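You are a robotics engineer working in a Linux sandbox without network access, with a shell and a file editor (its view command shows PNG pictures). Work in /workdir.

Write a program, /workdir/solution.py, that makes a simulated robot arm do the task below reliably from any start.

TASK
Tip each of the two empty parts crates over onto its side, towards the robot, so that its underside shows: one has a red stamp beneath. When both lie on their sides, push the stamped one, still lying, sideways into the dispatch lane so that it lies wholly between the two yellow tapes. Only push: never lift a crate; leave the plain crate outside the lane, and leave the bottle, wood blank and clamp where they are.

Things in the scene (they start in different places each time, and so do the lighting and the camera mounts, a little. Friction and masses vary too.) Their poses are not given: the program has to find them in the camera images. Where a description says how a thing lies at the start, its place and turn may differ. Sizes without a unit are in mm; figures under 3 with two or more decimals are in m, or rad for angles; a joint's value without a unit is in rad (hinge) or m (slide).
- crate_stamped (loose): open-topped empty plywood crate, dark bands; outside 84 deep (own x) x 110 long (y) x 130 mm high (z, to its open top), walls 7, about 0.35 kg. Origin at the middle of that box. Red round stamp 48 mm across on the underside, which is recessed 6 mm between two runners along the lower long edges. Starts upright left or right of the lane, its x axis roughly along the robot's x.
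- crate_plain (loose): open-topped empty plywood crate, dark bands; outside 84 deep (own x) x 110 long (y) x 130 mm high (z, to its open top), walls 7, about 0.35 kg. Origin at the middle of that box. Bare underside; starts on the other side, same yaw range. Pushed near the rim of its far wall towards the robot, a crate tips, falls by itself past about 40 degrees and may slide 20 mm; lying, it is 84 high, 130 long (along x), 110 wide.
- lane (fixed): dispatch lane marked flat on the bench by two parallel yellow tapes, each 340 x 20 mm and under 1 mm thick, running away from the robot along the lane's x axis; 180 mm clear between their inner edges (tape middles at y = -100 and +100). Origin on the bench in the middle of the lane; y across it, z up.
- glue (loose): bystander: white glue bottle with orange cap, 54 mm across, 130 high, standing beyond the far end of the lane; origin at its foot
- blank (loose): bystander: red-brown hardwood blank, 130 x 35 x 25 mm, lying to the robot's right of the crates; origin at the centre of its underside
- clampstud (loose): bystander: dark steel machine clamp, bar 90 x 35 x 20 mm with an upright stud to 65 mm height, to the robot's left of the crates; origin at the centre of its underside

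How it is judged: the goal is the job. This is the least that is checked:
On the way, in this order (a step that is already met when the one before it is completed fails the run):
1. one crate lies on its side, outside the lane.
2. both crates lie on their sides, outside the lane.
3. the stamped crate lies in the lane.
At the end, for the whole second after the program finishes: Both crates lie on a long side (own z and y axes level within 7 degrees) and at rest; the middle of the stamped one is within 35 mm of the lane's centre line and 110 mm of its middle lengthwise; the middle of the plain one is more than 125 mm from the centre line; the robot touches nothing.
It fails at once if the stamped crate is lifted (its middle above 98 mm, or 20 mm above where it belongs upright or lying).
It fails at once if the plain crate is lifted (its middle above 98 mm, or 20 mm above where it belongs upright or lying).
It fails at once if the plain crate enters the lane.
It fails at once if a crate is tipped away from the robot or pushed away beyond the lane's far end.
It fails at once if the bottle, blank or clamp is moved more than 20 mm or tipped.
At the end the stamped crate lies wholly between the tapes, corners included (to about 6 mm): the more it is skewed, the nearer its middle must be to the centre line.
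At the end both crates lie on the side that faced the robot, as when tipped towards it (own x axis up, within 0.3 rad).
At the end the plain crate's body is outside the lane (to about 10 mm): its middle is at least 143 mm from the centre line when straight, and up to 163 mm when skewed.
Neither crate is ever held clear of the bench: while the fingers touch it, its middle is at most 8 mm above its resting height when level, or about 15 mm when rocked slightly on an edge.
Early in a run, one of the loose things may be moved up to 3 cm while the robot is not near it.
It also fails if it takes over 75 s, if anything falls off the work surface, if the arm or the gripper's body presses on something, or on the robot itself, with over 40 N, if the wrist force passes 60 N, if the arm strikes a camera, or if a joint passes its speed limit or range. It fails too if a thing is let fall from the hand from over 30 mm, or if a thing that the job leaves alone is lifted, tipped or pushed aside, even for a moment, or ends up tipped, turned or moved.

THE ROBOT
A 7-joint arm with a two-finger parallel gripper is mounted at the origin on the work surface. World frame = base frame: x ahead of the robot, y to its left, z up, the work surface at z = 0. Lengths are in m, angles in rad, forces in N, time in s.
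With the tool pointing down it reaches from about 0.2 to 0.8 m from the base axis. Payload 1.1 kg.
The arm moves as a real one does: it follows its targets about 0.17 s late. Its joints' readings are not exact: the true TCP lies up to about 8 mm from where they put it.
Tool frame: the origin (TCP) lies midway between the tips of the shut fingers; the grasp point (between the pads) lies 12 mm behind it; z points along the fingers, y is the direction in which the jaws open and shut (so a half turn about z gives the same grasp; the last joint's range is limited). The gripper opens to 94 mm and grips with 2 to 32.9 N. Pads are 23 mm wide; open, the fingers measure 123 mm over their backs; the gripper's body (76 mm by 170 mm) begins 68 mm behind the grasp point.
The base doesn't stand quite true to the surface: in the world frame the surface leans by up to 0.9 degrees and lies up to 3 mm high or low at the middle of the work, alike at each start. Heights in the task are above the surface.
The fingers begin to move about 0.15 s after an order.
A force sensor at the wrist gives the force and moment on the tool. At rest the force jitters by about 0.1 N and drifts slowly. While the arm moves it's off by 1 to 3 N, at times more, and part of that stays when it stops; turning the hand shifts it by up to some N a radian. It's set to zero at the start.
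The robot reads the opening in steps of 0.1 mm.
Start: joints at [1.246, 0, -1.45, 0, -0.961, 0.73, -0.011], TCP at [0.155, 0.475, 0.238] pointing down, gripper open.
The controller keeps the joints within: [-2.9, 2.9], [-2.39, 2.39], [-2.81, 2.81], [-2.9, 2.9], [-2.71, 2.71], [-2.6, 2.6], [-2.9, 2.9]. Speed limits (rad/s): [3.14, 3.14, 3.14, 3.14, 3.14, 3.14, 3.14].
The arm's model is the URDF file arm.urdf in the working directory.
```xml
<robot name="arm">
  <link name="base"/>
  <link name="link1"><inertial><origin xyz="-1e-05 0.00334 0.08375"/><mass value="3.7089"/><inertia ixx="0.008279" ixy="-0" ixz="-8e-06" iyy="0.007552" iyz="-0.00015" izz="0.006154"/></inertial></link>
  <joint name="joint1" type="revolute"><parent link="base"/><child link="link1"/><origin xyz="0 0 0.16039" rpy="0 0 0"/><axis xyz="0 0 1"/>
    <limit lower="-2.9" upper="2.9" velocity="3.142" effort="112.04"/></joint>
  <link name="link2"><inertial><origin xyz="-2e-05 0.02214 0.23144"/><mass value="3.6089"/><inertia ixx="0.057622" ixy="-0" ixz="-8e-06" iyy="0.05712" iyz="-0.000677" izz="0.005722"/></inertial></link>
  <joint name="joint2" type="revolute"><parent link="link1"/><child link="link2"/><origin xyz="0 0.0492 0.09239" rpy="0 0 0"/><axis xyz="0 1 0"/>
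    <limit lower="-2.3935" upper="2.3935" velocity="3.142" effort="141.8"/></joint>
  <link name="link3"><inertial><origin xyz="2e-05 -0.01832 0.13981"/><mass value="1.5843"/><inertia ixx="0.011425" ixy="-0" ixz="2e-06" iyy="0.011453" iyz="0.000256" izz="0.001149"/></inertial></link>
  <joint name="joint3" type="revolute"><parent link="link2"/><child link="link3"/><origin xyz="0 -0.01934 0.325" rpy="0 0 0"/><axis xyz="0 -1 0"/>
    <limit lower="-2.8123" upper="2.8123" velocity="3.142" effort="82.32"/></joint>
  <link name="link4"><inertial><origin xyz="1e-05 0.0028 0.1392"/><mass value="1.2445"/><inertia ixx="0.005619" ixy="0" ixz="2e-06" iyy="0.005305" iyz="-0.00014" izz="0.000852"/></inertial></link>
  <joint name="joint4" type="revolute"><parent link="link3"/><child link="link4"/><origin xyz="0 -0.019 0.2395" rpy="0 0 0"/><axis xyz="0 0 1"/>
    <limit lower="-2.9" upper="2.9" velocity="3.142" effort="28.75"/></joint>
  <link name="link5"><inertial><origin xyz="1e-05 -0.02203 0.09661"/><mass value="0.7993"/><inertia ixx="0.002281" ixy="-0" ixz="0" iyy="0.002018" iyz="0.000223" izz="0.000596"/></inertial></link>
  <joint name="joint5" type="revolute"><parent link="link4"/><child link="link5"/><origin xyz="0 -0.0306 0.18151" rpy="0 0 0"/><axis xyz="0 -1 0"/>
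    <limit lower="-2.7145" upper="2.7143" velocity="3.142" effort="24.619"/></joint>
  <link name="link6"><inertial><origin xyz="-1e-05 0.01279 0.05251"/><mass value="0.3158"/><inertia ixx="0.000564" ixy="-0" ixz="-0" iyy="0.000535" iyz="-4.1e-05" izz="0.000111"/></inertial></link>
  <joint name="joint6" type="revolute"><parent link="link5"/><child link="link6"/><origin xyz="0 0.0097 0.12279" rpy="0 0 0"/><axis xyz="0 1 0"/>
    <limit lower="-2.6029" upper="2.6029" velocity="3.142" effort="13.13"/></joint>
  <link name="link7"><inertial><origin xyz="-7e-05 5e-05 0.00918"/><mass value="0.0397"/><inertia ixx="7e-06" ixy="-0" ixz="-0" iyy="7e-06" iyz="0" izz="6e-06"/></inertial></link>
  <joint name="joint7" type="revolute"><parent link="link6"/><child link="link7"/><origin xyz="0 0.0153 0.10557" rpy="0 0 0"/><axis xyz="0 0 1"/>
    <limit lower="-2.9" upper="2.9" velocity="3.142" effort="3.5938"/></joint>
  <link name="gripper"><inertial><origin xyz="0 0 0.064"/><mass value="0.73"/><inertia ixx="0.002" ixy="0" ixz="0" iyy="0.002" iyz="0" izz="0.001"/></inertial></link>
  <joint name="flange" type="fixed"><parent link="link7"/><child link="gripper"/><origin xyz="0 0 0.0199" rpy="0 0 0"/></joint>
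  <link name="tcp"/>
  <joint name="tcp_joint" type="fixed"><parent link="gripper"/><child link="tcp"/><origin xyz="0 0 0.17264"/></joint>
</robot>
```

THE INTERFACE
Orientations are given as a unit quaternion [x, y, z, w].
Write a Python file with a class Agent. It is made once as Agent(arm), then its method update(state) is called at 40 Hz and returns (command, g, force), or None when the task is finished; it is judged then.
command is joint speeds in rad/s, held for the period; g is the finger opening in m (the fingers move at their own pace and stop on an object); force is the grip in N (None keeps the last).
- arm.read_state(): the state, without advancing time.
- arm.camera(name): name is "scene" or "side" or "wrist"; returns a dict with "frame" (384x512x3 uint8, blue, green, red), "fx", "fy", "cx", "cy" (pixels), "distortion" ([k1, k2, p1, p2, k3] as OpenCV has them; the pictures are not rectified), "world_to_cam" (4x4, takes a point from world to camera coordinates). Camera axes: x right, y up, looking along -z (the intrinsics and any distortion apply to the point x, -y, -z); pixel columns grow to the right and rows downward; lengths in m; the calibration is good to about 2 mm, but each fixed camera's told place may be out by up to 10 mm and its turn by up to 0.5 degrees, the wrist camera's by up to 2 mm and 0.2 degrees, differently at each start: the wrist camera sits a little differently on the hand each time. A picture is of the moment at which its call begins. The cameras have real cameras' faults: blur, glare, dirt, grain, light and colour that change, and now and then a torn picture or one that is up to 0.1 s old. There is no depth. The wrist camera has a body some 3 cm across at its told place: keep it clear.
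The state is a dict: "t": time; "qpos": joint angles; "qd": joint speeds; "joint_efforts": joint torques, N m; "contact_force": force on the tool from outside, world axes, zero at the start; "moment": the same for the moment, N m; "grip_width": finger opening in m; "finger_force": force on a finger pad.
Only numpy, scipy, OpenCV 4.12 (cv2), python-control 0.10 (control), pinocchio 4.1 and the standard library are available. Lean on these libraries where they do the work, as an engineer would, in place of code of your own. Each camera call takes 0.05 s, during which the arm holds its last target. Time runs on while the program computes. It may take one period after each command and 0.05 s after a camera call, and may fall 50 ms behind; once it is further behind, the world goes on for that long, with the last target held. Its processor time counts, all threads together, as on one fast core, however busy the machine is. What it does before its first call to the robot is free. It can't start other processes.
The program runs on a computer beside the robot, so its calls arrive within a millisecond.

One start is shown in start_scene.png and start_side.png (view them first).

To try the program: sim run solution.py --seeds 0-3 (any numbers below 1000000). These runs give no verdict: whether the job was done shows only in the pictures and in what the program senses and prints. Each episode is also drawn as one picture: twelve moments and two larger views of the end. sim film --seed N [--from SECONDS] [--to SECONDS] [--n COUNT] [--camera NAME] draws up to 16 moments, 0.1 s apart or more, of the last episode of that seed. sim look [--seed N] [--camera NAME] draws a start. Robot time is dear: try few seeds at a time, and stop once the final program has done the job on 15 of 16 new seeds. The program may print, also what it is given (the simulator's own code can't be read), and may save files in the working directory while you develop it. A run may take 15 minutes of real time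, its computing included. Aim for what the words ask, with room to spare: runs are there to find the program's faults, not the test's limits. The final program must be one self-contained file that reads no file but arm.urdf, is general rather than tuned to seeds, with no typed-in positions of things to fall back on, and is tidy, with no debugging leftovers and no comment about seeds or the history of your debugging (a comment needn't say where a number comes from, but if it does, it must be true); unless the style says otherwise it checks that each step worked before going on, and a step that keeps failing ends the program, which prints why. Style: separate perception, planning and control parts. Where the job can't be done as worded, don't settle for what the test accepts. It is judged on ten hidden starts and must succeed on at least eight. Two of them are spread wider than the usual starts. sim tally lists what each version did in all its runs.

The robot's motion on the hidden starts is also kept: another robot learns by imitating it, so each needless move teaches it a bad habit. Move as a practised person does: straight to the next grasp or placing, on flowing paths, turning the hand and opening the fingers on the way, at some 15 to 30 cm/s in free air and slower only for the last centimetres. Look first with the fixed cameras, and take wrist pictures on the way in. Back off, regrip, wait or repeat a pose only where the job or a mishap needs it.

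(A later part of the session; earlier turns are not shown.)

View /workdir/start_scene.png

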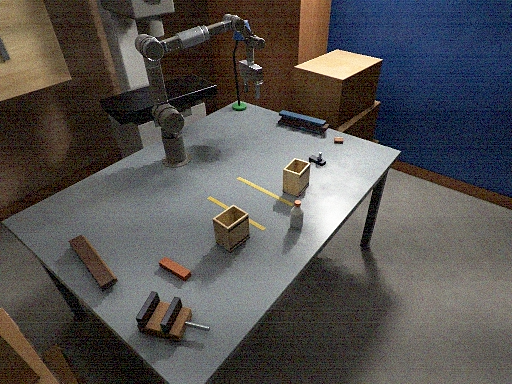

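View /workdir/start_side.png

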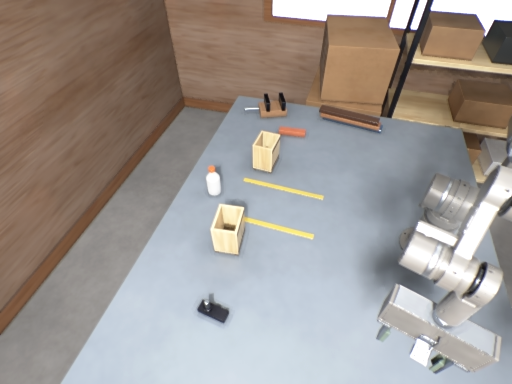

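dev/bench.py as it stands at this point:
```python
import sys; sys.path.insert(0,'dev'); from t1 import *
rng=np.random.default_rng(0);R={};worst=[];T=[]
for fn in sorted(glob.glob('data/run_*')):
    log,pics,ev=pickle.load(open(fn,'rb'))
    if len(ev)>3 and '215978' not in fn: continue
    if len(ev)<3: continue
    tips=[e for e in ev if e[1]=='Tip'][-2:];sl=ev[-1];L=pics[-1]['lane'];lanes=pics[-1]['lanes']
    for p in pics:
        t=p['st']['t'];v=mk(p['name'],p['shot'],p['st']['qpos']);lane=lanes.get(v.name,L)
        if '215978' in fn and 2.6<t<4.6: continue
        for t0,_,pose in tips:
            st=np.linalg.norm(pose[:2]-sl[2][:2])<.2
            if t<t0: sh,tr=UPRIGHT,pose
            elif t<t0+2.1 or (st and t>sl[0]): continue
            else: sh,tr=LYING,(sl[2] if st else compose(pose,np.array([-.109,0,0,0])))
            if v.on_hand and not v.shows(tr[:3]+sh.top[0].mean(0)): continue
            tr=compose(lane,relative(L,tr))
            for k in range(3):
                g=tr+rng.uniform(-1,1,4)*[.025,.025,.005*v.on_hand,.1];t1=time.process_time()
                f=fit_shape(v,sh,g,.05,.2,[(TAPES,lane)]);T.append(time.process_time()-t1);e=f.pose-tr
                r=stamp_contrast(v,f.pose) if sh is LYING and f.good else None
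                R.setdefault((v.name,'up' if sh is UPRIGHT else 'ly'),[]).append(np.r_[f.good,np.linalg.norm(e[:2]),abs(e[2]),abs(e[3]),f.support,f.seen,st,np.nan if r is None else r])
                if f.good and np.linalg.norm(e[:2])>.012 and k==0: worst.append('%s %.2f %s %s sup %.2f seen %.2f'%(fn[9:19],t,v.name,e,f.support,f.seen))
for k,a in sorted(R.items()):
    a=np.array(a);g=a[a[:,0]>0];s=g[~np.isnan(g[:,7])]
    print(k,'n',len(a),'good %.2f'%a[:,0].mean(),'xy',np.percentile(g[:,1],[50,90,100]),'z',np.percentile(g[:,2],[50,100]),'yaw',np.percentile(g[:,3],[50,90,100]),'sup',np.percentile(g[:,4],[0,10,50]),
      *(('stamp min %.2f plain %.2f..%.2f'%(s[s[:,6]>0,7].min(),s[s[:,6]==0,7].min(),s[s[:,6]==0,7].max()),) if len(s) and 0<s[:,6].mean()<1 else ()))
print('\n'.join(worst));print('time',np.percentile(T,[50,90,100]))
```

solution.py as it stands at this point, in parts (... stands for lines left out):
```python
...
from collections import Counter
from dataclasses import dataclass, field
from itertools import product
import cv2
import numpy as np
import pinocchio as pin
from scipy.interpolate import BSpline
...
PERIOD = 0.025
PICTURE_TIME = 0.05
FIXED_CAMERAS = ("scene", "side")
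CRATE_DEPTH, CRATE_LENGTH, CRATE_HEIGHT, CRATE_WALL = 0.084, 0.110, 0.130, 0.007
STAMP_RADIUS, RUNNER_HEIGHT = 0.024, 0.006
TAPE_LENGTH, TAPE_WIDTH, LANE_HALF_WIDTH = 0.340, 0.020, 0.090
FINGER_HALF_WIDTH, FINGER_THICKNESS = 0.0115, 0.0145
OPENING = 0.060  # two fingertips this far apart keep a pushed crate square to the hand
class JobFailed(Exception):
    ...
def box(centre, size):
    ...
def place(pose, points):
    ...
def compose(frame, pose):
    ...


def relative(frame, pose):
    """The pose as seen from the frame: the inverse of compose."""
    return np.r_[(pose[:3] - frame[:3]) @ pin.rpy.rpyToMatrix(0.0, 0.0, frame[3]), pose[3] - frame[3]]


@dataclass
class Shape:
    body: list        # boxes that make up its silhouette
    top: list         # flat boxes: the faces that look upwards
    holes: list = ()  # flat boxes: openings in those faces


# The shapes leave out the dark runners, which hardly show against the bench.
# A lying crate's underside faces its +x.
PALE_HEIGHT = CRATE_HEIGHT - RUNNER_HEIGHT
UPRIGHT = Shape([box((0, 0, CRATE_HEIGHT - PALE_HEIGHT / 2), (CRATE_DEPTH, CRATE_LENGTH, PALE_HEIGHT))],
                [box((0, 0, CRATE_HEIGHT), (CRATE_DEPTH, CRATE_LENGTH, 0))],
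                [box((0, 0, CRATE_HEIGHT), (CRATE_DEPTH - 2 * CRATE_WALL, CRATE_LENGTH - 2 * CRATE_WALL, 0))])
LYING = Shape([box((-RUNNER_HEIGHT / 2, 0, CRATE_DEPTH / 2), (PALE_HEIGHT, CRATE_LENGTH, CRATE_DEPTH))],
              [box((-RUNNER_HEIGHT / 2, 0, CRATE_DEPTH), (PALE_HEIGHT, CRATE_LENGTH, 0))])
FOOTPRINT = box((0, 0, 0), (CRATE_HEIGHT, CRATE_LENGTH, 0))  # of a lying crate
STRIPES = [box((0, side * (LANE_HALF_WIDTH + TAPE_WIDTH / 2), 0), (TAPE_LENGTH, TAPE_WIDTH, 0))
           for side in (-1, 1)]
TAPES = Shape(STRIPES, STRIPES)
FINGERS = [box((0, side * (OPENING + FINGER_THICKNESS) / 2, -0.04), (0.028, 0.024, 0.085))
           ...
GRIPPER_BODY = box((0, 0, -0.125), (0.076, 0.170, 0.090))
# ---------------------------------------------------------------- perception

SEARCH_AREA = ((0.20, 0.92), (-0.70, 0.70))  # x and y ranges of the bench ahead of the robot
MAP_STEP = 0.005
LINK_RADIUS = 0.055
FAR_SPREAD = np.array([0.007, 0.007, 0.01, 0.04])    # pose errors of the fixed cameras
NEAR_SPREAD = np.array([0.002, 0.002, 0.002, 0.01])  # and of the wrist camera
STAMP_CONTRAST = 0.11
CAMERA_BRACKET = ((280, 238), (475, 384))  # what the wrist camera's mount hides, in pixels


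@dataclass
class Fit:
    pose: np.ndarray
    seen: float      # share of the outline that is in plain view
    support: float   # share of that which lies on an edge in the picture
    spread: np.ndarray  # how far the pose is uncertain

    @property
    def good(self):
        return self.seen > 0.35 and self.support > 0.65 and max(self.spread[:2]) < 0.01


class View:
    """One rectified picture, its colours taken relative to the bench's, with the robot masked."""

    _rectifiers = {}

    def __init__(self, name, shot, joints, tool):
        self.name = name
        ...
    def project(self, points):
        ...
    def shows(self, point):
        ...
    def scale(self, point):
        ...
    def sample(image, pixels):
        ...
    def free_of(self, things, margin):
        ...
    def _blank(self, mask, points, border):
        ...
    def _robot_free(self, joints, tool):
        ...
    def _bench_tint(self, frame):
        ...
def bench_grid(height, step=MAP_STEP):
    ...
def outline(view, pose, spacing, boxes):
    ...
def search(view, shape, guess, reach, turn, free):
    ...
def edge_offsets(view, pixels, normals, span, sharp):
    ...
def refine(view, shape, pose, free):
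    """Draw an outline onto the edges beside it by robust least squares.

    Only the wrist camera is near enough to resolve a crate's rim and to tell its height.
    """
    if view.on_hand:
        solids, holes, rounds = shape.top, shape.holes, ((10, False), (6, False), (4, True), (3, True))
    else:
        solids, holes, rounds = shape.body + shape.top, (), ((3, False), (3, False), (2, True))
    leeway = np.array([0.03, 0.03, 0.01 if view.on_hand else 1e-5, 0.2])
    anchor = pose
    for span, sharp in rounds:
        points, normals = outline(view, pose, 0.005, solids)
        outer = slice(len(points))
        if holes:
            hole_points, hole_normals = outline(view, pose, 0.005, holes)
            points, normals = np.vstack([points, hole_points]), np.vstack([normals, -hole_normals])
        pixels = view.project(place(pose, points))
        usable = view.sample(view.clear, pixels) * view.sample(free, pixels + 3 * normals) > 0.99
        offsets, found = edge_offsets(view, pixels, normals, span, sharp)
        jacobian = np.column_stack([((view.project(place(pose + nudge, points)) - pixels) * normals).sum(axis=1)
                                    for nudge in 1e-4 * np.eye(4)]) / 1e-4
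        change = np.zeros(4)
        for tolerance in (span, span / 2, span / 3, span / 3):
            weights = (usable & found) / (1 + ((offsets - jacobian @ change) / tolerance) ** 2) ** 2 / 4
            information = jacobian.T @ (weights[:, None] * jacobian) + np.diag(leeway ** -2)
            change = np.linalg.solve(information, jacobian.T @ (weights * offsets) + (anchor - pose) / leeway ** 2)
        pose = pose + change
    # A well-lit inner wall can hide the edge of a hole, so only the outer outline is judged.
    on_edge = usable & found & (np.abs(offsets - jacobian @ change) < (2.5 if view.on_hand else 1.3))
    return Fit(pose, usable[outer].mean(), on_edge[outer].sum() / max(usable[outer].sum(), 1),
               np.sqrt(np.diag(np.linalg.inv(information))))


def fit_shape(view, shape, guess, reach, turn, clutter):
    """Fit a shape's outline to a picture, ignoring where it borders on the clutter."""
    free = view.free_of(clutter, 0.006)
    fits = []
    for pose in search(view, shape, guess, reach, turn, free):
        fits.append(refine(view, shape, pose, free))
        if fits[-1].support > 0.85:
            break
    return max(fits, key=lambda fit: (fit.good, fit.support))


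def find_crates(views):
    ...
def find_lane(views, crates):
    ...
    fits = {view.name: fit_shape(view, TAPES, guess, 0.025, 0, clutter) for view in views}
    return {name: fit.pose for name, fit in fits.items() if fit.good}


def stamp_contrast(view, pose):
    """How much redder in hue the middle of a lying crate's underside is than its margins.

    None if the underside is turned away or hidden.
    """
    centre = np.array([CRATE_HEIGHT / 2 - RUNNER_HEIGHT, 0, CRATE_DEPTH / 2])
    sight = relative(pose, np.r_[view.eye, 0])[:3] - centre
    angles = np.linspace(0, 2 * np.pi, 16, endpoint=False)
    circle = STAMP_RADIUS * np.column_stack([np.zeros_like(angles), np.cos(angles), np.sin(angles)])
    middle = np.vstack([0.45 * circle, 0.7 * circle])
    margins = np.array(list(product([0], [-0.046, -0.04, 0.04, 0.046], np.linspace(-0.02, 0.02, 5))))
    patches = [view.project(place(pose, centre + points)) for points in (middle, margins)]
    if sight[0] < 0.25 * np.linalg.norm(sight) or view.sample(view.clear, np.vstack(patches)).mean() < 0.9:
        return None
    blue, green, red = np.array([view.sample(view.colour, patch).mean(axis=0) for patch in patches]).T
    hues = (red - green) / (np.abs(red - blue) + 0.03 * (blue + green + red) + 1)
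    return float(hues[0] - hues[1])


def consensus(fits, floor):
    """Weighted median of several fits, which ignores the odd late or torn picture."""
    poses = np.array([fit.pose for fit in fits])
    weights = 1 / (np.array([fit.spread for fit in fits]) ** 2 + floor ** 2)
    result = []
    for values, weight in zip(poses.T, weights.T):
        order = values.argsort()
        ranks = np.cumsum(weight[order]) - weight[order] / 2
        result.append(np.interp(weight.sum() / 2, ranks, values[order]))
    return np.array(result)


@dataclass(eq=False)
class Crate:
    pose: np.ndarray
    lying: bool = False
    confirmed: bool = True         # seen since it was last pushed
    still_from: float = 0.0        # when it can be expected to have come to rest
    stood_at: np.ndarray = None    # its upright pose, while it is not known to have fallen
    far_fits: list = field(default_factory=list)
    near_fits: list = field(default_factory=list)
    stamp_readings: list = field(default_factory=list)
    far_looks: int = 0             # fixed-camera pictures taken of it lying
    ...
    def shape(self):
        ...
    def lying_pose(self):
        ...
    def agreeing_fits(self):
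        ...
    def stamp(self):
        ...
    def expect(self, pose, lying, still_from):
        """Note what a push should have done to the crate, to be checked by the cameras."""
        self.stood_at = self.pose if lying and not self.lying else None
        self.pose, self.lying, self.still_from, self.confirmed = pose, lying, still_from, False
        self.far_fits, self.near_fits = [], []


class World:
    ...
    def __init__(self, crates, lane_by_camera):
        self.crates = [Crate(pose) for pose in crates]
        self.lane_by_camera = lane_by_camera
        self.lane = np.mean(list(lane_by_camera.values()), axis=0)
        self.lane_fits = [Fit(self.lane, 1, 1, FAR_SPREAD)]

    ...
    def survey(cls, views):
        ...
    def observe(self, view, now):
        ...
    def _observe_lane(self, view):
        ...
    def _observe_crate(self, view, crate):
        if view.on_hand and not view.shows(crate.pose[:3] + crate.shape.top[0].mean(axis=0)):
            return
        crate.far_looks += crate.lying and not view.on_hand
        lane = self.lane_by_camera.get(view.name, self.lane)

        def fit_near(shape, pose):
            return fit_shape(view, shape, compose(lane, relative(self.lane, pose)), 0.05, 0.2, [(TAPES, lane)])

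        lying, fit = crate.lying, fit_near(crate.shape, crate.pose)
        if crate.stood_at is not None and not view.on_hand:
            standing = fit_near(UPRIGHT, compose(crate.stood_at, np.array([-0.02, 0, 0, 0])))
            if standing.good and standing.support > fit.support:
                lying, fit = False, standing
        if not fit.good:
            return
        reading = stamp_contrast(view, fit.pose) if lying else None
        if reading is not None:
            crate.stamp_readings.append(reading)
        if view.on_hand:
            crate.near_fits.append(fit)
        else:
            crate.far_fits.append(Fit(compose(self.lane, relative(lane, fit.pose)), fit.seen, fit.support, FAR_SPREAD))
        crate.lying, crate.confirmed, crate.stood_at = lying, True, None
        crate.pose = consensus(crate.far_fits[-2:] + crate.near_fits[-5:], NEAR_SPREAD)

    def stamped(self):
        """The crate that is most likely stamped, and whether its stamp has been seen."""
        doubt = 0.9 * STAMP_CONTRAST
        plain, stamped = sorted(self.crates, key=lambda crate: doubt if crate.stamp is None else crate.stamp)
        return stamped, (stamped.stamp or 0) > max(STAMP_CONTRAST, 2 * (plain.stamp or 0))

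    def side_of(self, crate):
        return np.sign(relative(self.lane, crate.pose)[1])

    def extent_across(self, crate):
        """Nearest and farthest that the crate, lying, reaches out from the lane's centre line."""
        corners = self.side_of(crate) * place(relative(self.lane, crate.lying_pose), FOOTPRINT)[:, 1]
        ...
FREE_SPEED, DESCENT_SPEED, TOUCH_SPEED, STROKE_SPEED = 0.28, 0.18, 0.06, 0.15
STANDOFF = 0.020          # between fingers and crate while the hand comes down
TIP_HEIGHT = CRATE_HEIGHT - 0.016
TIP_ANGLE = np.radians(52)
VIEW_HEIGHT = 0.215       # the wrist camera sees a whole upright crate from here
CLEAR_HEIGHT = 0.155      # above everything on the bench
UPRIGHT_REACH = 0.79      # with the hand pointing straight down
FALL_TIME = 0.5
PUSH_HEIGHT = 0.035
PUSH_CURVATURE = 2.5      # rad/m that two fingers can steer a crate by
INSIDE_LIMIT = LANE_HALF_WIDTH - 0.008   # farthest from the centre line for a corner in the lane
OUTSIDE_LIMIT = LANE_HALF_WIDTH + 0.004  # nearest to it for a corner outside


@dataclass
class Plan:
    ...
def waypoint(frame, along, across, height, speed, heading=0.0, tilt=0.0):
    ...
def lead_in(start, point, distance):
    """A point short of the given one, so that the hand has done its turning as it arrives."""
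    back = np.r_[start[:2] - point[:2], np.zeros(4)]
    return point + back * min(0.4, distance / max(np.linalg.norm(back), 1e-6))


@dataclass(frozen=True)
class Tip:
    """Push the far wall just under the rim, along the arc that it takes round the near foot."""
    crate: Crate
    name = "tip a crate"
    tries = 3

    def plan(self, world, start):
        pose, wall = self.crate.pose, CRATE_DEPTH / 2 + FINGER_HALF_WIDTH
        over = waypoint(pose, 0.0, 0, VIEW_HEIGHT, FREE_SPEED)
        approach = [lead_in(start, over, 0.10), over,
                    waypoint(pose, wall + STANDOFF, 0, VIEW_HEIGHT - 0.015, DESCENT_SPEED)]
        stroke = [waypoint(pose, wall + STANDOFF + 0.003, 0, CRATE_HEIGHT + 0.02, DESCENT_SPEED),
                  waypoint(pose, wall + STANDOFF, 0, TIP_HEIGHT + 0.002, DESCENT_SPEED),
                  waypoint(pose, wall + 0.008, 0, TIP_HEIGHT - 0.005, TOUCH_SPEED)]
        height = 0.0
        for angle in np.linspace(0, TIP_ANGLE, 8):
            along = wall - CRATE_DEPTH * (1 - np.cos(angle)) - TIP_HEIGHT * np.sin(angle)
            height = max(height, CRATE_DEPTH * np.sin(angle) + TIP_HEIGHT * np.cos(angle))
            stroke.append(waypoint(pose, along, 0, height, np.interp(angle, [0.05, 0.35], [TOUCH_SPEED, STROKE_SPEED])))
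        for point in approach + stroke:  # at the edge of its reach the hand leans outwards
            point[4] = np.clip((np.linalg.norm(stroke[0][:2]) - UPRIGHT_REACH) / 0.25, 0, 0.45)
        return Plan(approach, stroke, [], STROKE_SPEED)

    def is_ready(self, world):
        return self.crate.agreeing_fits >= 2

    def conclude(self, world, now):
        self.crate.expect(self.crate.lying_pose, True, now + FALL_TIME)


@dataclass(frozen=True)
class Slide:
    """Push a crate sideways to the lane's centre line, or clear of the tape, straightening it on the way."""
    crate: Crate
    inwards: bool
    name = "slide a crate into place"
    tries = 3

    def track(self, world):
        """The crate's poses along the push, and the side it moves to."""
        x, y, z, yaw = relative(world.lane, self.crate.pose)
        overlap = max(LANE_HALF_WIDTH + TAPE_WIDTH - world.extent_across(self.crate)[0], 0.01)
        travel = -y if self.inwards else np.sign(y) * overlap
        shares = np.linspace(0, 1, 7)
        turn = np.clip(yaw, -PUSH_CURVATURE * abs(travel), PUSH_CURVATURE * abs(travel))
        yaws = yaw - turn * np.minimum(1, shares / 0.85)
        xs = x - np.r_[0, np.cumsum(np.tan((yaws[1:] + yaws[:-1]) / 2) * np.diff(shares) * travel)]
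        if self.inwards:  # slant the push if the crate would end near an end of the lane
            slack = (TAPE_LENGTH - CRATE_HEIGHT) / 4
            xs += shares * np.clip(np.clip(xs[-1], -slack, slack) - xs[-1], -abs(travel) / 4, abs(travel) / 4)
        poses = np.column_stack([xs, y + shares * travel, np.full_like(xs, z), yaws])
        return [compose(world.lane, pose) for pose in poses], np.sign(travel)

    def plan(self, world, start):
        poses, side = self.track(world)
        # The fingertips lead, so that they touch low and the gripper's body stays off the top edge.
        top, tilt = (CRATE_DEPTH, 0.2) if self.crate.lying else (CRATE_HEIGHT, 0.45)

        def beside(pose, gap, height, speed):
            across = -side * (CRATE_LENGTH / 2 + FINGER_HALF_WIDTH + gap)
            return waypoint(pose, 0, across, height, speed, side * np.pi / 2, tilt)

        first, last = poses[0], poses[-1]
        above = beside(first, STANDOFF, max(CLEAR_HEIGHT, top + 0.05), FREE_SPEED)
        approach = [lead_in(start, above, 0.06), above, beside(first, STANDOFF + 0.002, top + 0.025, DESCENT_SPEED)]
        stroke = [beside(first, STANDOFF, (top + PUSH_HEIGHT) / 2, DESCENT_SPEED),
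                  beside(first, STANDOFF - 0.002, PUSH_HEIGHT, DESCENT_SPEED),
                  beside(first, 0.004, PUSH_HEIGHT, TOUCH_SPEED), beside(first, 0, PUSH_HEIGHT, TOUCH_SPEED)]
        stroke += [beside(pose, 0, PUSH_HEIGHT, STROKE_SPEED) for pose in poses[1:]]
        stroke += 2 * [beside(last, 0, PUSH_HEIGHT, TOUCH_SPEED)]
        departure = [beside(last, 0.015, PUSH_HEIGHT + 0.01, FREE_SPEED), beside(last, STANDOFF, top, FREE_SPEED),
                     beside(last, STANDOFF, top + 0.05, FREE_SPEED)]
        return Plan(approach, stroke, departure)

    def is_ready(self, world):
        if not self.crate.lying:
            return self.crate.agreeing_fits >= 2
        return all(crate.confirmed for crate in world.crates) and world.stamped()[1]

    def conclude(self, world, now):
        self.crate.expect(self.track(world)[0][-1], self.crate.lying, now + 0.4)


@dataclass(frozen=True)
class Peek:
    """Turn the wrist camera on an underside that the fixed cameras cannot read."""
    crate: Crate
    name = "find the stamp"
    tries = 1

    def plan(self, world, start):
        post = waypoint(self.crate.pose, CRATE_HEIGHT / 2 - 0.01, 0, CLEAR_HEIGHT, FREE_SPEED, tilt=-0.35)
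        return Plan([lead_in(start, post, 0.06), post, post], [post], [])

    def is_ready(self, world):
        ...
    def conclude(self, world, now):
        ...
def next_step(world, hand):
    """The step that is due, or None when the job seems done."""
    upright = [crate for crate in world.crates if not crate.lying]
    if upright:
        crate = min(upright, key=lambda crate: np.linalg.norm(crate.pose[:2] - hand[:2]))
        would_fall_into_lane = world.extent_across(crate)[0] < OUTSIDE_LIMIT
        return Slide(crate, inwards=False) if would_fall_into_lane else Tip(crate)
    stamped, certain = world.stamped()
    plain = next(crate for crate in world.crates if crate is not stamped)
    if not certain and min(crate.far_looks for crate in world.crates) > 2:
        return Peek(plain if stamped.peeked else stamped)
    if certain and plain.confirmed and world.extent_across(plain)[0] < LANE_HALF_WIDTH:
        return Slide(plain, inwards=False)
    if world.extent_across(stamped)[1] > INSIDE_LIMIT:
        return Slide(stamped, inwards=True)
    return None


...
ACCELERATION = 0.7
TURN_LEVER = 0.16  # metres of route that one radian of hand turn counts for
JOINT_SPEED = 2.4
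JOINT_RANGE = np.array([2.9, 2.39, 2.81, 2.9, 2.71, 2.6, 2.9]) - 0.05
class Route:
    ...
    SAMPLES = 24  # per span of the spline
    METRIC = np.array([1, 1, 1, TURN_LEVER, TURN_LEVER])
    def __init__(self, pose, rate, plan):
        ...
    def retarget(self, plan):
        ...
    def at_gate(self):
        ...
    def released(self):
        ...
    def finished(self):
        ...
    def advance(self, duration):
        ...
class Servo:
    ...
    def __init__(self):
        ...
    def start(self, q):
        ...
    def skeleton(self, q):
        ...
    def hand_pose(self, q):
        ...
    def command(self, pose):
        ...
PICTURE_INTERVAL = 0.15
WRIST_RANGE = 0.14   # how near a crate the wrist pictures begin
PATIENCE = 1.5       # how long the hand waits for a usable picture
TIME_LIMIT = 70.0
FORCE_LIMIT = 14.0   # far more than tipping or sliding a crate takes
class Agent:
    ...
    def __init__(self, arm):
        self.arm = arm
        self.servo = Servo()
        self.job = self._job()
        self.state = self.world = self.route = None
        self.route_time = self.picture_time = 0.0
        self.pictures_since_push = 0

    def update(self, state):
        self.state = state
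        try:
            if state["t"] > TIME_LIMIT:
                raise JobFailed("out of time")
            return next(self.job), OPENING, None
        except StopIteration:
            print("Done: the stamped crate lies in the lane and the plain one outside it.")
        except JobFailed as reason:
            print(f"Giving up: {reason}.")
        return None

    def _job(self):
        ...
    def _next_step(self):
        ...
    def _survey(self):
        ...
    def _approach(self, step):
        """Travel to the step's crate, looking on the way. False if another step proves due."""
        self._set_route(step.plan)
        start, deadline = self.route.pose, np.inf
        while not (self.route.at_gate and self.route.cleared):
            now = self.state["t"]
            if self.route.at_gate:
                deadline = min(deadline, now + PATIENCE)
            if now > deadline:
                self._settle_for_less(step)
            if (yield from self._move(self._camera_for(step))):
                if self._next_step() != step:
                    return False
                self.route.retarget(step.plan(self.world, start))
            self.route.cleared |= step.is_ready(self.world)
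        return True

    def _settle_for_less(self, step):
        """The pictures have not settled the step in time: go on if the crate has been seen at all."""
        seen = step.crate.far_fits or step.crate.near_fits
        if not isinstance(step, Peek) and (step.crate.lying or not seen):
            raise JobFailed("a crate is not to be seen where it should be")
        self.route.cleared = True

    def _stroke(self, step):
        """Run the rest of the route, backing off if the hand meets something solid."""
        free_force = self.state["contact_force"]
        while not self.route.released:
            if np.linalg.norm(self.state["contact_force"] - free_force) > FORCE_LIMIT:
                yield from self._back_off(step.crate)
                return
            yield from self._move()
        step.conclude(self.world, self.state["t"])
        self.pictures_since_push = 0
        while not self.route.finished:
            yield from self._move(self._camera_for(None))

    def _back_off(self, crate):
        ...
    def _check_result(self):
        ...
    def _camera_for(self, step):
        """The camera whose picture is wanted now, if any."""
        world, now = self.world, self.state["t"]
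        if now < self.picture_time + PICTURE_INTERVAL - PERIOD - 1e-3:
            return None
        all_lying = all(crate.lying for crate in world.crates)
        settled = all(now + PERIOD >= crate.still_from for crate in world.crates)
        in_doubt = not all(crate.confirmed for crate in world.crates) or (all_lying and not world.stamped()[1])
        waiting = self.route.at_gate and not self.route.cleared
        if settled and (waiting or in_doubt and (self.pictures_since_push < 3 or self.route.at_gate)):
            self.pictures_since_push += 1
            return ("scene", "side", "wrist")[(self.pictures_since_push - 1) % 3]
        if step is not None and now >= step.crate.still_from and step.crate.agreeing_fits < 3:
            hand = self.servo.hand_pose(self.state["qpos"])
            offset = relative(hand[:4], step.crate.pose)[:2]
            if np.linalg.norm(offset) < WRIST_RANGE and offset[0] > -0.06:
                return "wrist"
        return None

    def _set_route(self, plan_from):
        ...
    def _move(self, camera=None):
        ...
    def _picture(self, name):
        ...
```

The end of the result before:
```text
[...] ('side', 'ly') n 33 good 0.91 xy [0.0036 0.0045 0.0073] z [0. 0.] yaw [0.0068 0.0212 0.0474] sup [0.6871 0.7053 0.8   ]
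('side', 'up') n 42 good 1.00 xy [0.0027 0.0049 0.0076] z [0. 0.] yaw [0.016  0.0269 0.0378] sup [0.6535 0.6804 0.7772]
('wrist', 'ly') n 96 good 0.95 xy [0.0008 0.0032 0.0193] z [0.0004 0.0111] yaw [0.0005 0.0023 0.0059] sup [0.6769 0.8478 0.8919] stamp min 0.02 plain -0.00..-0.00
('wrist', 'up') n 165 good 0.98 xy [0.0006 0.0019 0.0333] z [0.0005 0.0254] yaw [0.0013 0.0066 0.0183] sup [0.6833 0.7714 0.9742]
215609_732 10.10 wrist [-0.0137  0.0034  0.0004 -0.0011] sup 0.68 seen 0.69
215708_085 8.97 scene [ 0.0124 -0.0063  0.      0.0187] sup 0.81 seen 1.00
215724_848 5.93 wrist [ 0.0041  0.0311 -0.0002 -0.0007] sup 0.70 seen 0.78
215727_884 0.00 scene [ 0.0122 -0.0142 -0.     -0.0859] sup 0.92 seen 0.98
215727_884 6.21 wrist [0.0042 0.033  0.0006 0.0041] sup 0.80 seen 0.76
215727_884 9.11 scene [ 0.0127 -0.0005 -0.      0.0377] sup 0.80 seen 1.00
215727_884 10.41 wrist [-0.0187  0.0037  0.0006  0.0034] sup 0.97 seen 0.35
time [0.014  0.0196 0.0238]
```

```bash
cd /workdir; python3 - <<'E'
s=open('solution.py').read()
def rep(a,b):
    global s
    assert s.count(a)==1,a
    s=s.replace(a,b)
def between(a,b,new):
    global s
    i=s.index(a);j=s.index(b,i);s=s[:i]+new+s[j:]
between("@dataclass\nclass Fit","class View",'''@dataclass
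class Fit:
    pose: np.ndarray
    spread: np.ndarray    # how far the pose is uncertain
    seen: float = 1.0     # share of the outline that is in plain view
    support: float = 1.0  # share of that which lies on an edge in the picture
    detail: float = 1.0   # the same, counting the edges inside the outline too

    @property
    def good(self):
        return self.seen > 0.35 and self.support > 0.65 and self.detail > 0.5 and max(self.spread[:2]) < 0.01


''')
between("    if view.on_hand:\n        solids, holes","        pixels = view.project(place(pose, points))\n        usable",'''    if view.on_hand:
        outer, inner, inner_sign = shape.top, shape.holes, -1
        rounds = (10, False), (6, False), (4, True), (3, True)
    else:
        outer, inner, inner_sign = shape.body, shape.top, 1
        rounds = (3, False), (3, False), (2, True)
    leeway = np.array([0.03, 0.03, 0.01 if view.on_hand else 1e-5, 0.2])
    anchor = pose
    for span, sharp in rounds:
        points, normals = outline(view, pose, 0.005, outer)
        rim = slice(len(points))
        if inner:
            inner_points, inner_normals = outline(view, pose, 0.005, inner)
            points, normals = np.vstack([points, inner_points]), np.vstack([normals, inner_sign * inner_normals])
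''')
between("    # A well-lit inner wall","def fit_shape",'''    on_edge = usable & found & (np.abs(offsets - jacobian @ change) < (2.5 if view.on_hand else 1.3))
    return Fit(pose, np.sqrt(np.diag(np.linalg.inv(information))), usable[outermost].mean(),
               on_edge[outermost].sum() / max(usable[outermost].sum(), 1), on_edge.sum() / max(usable.sum(), 1))


''')
rep("rim = slice(","outermost = slice(")
rep('''        if fits[-1].support > 0.85:
            break
    return max(fits, key=lambda fit: (fit.good, fit.support))''','''        if fits[-1].good and fits[-1].detail > 0.8:
            break
    return max(fits, key=lambda fit: (fit.good, fit.support + fit.detail))''')
rep("Fit(self.lane, 1, 1, FAR_SPREAD)","Fit(self.lane, FAR_SPREAD)")
between("    None if the underside is turned","    centre = ",'''    None if the underside is hidden, or seen too nearly edge-on to rule a stamp out.
    """
''')
rep("    if sight[0] < 0.25 * np.linalg.norm(sight) or view","    facing = sight[0] / np.linalg.norm(sight)\n    if facing < 0.22 or view")
rep("    return float(hues[0] - hues[1])","    contrast = float(hues[0] - hues[1])\n    return contrast if contrast > STAMP_CONTRAST or facing > 0.33 else None")
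rep('''    far_fits: list''','''    expected: Fit = None           # where the last push should have left it
    far_fits: list''')
rep("# fixed-camera pictures taken of it lying","# fixed-camera pictures taken since it was last pushed")
rep('''        self.far_fits, self.near_fits = [], []
''','''        self.expected, self.far_fits, self.near_fits, self.far_looks = Fit(pose, PUSH_SPREAD), [], [], 0
''')
rep("STAMP_CONTRAST = 0.11","PUSH_SPREAD = np.array([0.006, 0.004, 0.004, 0.02])  # and of a forecast of where a push ends\nSTAMP_CONTRAST = 0.11")
between("        crate.far_looks += ","    def side_of",'''        crate.far_looks += not view.on_hand
        lane = self.lane_by_camera.get(view.name, self.lane)

        def fit_near(shape, pose):
            guess = pose if view.on_hand else compose(lane, relative(self.lane, pose) * [1, 1, 0, 1])
            return fit_shape(view, shape, guess, 0.05, 0.2, [(TAPES, lane)])

        lying, fit = crate.lying, fit_near(crate.shape, crate.pose)
        if crate.stood_at is not None and not view.on_hand:
            standing = fit_near(UPRIGHT, compose(crate.stood_at, np.array([-0.02, 0, 0, 0])))
            if standing.good and standing.support + standing.detail > fit.support + fit.detail:
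                lying, fit = False, standing
        if not fit.good:
            return
        reading = stamp_contrast(view, fit.pose) if lying else None
        if reading is not None:
            crate.stamp_readings.append(reading)
        if view.on_hand:
            crate.near_fits.append(fit)
        else:
            fit = Fit(compose(self.lane, relative(lane, fit.pose)), FAR_SPREAD)
            crate.far_fits.append(fit)
        fits = crate.far_fits[-2:] + crate.near_fits[-5:]
        if crate.expected and np.linalg.norm(crate.expected.pose[:2] - fit.pose[:2]) < 0.02:
            fits.append(crate.expected)
        crate.pose = consensus(fits, NEAR_SPREAD)
        crate.lying, crate.confirmed, crate.stood_at = lying, True, None

    def stamped(self):
        """The crate that is most likely stamped, and whether that is certain.

        It is once its stamp has been seen, or else the other's underside twice seen bare.
        """
        unread = 0.9 * STAMP_CONTRAST
        plain, stamped = sorted(self.crates, key=lambda crate: unread if crate.stamp is None else crate.stamp)
        if stamped.stamp is None:
            return stamped, len(plain.stamp_readings) >= 2 and plain.stamp < STAMP_CONTRAST / 2
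        return stamped, stamped.stamp > max(STAMP_CONTRAST, 2 * (plain.stamp or 0))

''')
rep('''    name = "tip a crate"
    tries = 3
''','''    name = "tip a crate"
    tries = 3
    fits_wanted = 2
    checked_by = ("scene", "side", "wrist")
''')
rep('''    def is_ready(self, world):
        return self.crate.agreeing_fits >= 2
''','''    def may_start(self, world):
        return bool(self.crate.far_fits or self.crate.near_fits)
''')
rep('''    name = "slide a crate into place"
    tries = 3
''','''    name = "slide a crate into place"
    tries = 3
    fits_wanted = 2
    checked_by = ("wrist", "side", "scene")
''')
rep('''    def is_ready(self, world):
        if not self.crate.lying:
            return self.crate.agreeing_fits >= 2
        return all(crate.confirmed for crate in world.crates) and world.stamped()[1]
''','''    def may_start(self, world):
        if not self.crate.lying:
            return bool(self.crate.far_fits or self.crate.near_fits)
        return all(crate.confirmed for crate in world.crates) and world.stamped()[1]
''')
rep("self.crate.lying, now + 0.4)","self.crate.lying, now + WITHDRAW_TIME)")
rep("FALL_TIME = 0.5\n","FALL_TIME = 0.5           # after a tip, until the crate lies still\nWITHDRAW_TIME = 0.75      # after a slide, until the wrist camera sees the whole crate\n")
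rep('''    """Turn the wrist camera on an underside that the fixed cameras cannot read."""
    crate: Crate
    name = "find the stamp"
    tries = 1
''','''    """Turn the wrist camera on a tipped crate that the fixed cameras cannot make out."""
    crate: Crate
    name = "make out the crates' undersides"
    tries = 1
    fits_wanted = np.inf  # it looks until another step is due, or patience runs out
    checked_by = ("wrist", "scene", "side")
''')
rep('''    def is_ready(self, world):
        return False
''','''    def may_start(self, world):
        return True
''')
rep('''    if not certain and min(''','''    if not plain.confirmed and plain.far_looks > 4:
        return Peek(plain)
    if not certain and min(''')
between("        self.route_time = self.picture_time","    def update",'''        self.route_time = self.picture_time = 0.0
        self.checking_cameras, self.checks_made = Tip.checked_by, 0

''')
between("            if now > deadline:","    def _stroke",'''            if step.may_start(self.world):
                self.route.cleared |= step.crate.agreeing_fits >= step.fits_wanted or now > deadline
            elif now > deadline:
                raise JobFailed("a crate is not to be seen where it should be")
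            if (yield from self._move(self._camera_for(step))):
                if self._next_step() != step:
                    return False
                self.route.retarget(step.plan(self.world, start))
        return True

''')
rep("        self.pictures_since_push = 0\n","        self.checking_cameras, self.checks_made = step.checked_by, 0\n")
between("        if settled and (waiting","        if step is not None",'''        if settled and (waiting or in_doubt and (self.checks_made < 4 or self.route.at_gate)):
            self.checks_made += 1
            return self.checking_cameras[(self.checks_made - 1) % len(self.checking_cameras)]
''')
open('solution.py','w').write(s)
s=open('dev/bench.py').read()
rep("sup %.2f seen %.2f'%(fn[9:19],t,v.name,e,f.support,f.seen)","sup %.2f det %.2f seen %.2f'%(fn[9:19],t,v.name,e,f.support,f.detail,f.seen)")
rep("tr=compose(lane,relative(L,tr))","tr=tr if v.on_hand else compose(lane,relative(L,tr)*[1,1,0,1])")
rep("np.nan if r is None else r]","np.nan if r is None else r,f.detail]")
rep("'sup',np.percentile(g[:,4],[0,10,50]),","'sup',np.percentile(g[:,4],[0,10,50]).round(2),'det',np.percentile(g[:,8],[0,10,50]).round(2),")
rep("and k==0","")
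open('dev/bench.py','w').write(s)
E
OMP_NUM_THREADS=1 python3 dev/bench.py; python3 dev/neg.py | cut -c1-90
```

```text
('scene', 'ly') n 93 good 0.92 xy [0.0064 0.0103 0.0141] z [0. 0.] yaw [0.02   0.0581 0.1831] sup [0.66 0.72 0.8 ] det [0.58 0.77 0.85] stamp min 0.21 plain -0.05..0.03
('scene', 'up') n 63 good 0.92 xy [0.006  0.0095 0.0141] z [0. 0.] yaw [0.015  0.0493 0.0937] sup [0.65 0.77 0.87] det [0.71 0.79 0.86]
('side', 'ly') n 33 good 0.91 xy [0.0041 0.0056 0.0085] z [0. 0.] yaw [0.0079 0.0256 0.0478] sup [0.76 0.81 0.91] det [0.69 0.7  0.8 ]
('side', 'up') n 42 good 1.00 xy [0.0031 0.0072 0.0075] z [0. 0.] yaw [0.0151 0.0281 0.0355] sup [0.7  0.73 0.83] det [0.64 0.68 0.78]
('wrist', 'ly') n 96 good 0.95 xy [0.0008 0.0032 0.0193] z [0.0004 0.0111] yaw [0.0005 0.0023 0.0059] sup [0.68 0.85 0.89] det [0.68 0.85 0.89] stamp min 0.02 plain -0.00..-0.00
('wrist', 'up') n 165 good 0.96 xy [0.0006 0.0018 0.0333] z [0.0005 0.0254] yaw [0.0013 0.007  0.0183] sup [0.68 0.77 0.98] det [0.52 0.58 0.8 ]
215609_732 9.35 wrist [-0.0173  0.0055  0.011  -0.0022] sup 0.78 det 0.78 seen 0.52
215609_732 9.35 wrist [-0.0173  0.0055  0.011  -0.0022] sup 0.78 det 0.78 seen 0.52
215609_732 9.50 wrist [-0.0172  0.0053  0.011  -0.0021] sup 0.77 det 0.77 seen 0.55
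215609_732 9.65 wrist [-0.017   0.0053  0.0111 -0.0015] sup 0.69 det 0.69 seen 0.59
215609_732 10.10 wrist [-0.0137  0.0034  0.0004 -0.0011] sup 0.68 det 0.68 seen 0.69
215708_085 5.07 scene [-0.0058  0.0107 -0.     -0.1831] sup 0.77 det 0.58 seen 0.71
215724_848 5.93 wrist [ 0.0041  0.0311 -0.0002 -0.0007] sup 0.70 det 0.57 seen 0.78
215724_848 5.93 wrist [ 0.0041  0.031  -0.0003 -0.0012] sup 0.70 det 0.57 seen 0.78
215727_884 0.00 scene [ 0.0095 -0.0104 -0.      0.0014] sup 0.84 det 0.81 seen 0.98
215727_884 0.00 scene [ 0.0094 -0.0102 -0.     -0.0153] sup 0.89 det 0.87 seen 0.96
215727_884 0.00 scene [ 0.0089 -0.0092 -0.      0.0138] sup 0.89 det 0.89 seen 0.98
215727_884 6.21 wrist [0.0042 0.033  0.0006 0.0041] sup 0.80 det 0.58 seen 0.76
215727_884 6.21 wrist [0.0042 0.0329 0.0004 0.003 ] sup 0.80 det 0.59 seen 0.76
215727_884 6.21 wrist [0.0042 0.033  0.0006 0.0029] sup 0.78 det 0.58 seen 0.76
215727_884 9.11 scene [ 0.0136 -0.0026 -0.     -0.0029] sup 0.71 det 0.80 seen 1.00
215727_884 9.11 scene [ 0.0138 -0.0024 -0.      0.0265] sup 0.73 det 0.80 seen 1.00
215727_884 9.11 scene [ 0.0139 -0.0023 -0.      0.0273] sup 0.77 det 0.82 seen 1.00
215727_884 10.41 wrist [-0.0187  0.0037  0.0006  0.0034] sup 0.97 det 0.97 seen 0.35
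215727_884 10.41 wrist [-0.0187  0.0039  0.0002  0.0036] sup 0.97 det 0.97 seen 0.35
215978_177 17.26 wrist [-0.0193  0.0014  0.0009  0.0019] sup 0.89 det 0.89 seen 0.57
time [0.0111 0.0177 0.0239]
215609_732 up [0.9  0.91 0.84 0.78] false lying [0.6  0.56 0.38 0.28] lane [1. 1.] | ly 0.
215708_085 up [0.87 0.83 0.78 0.83] false lying [0.42 0.52 0.32 0.4 ] lane [1. 1.] | ly 0.
215709_975 up [0.77 0.84 1.   1.  ] false lying [0.65 0.47 0.54 0.48] lane [1. 1.] | ly 0.
215724_848 up [0.88 0.82 0.72 0.95] false lying [0.51 0.55 0.36 0.43] lane [1. 1.] | ly 0.
215726_809 up [0.81 0.75 0.72 0.87] false lying [0.56 0.57 0.56 0.48] lane [1. 1.] | ly 0.
215727_884 up [0.85 0.87 0.88 0.82] false lying [0.54 0.54 0.44 0.33] lane [0.98 1.  ] | l
215978_177 up [0.92 0.6  0.82 0.83] false lying [0.54 0.5  0.3  0.45] lane [1. 1.] | ly 0.
215998_884 up [0.85 0.87 0.88 0.82] false lying [0.54 0.54 0.44 0.33] lane [0.98 1.  ] | l
216019_777 up [0.63 0.66 0.73 0.56] false lying [0.55 0.54 0.41 0.22] lane [1.   0.99] | l
```

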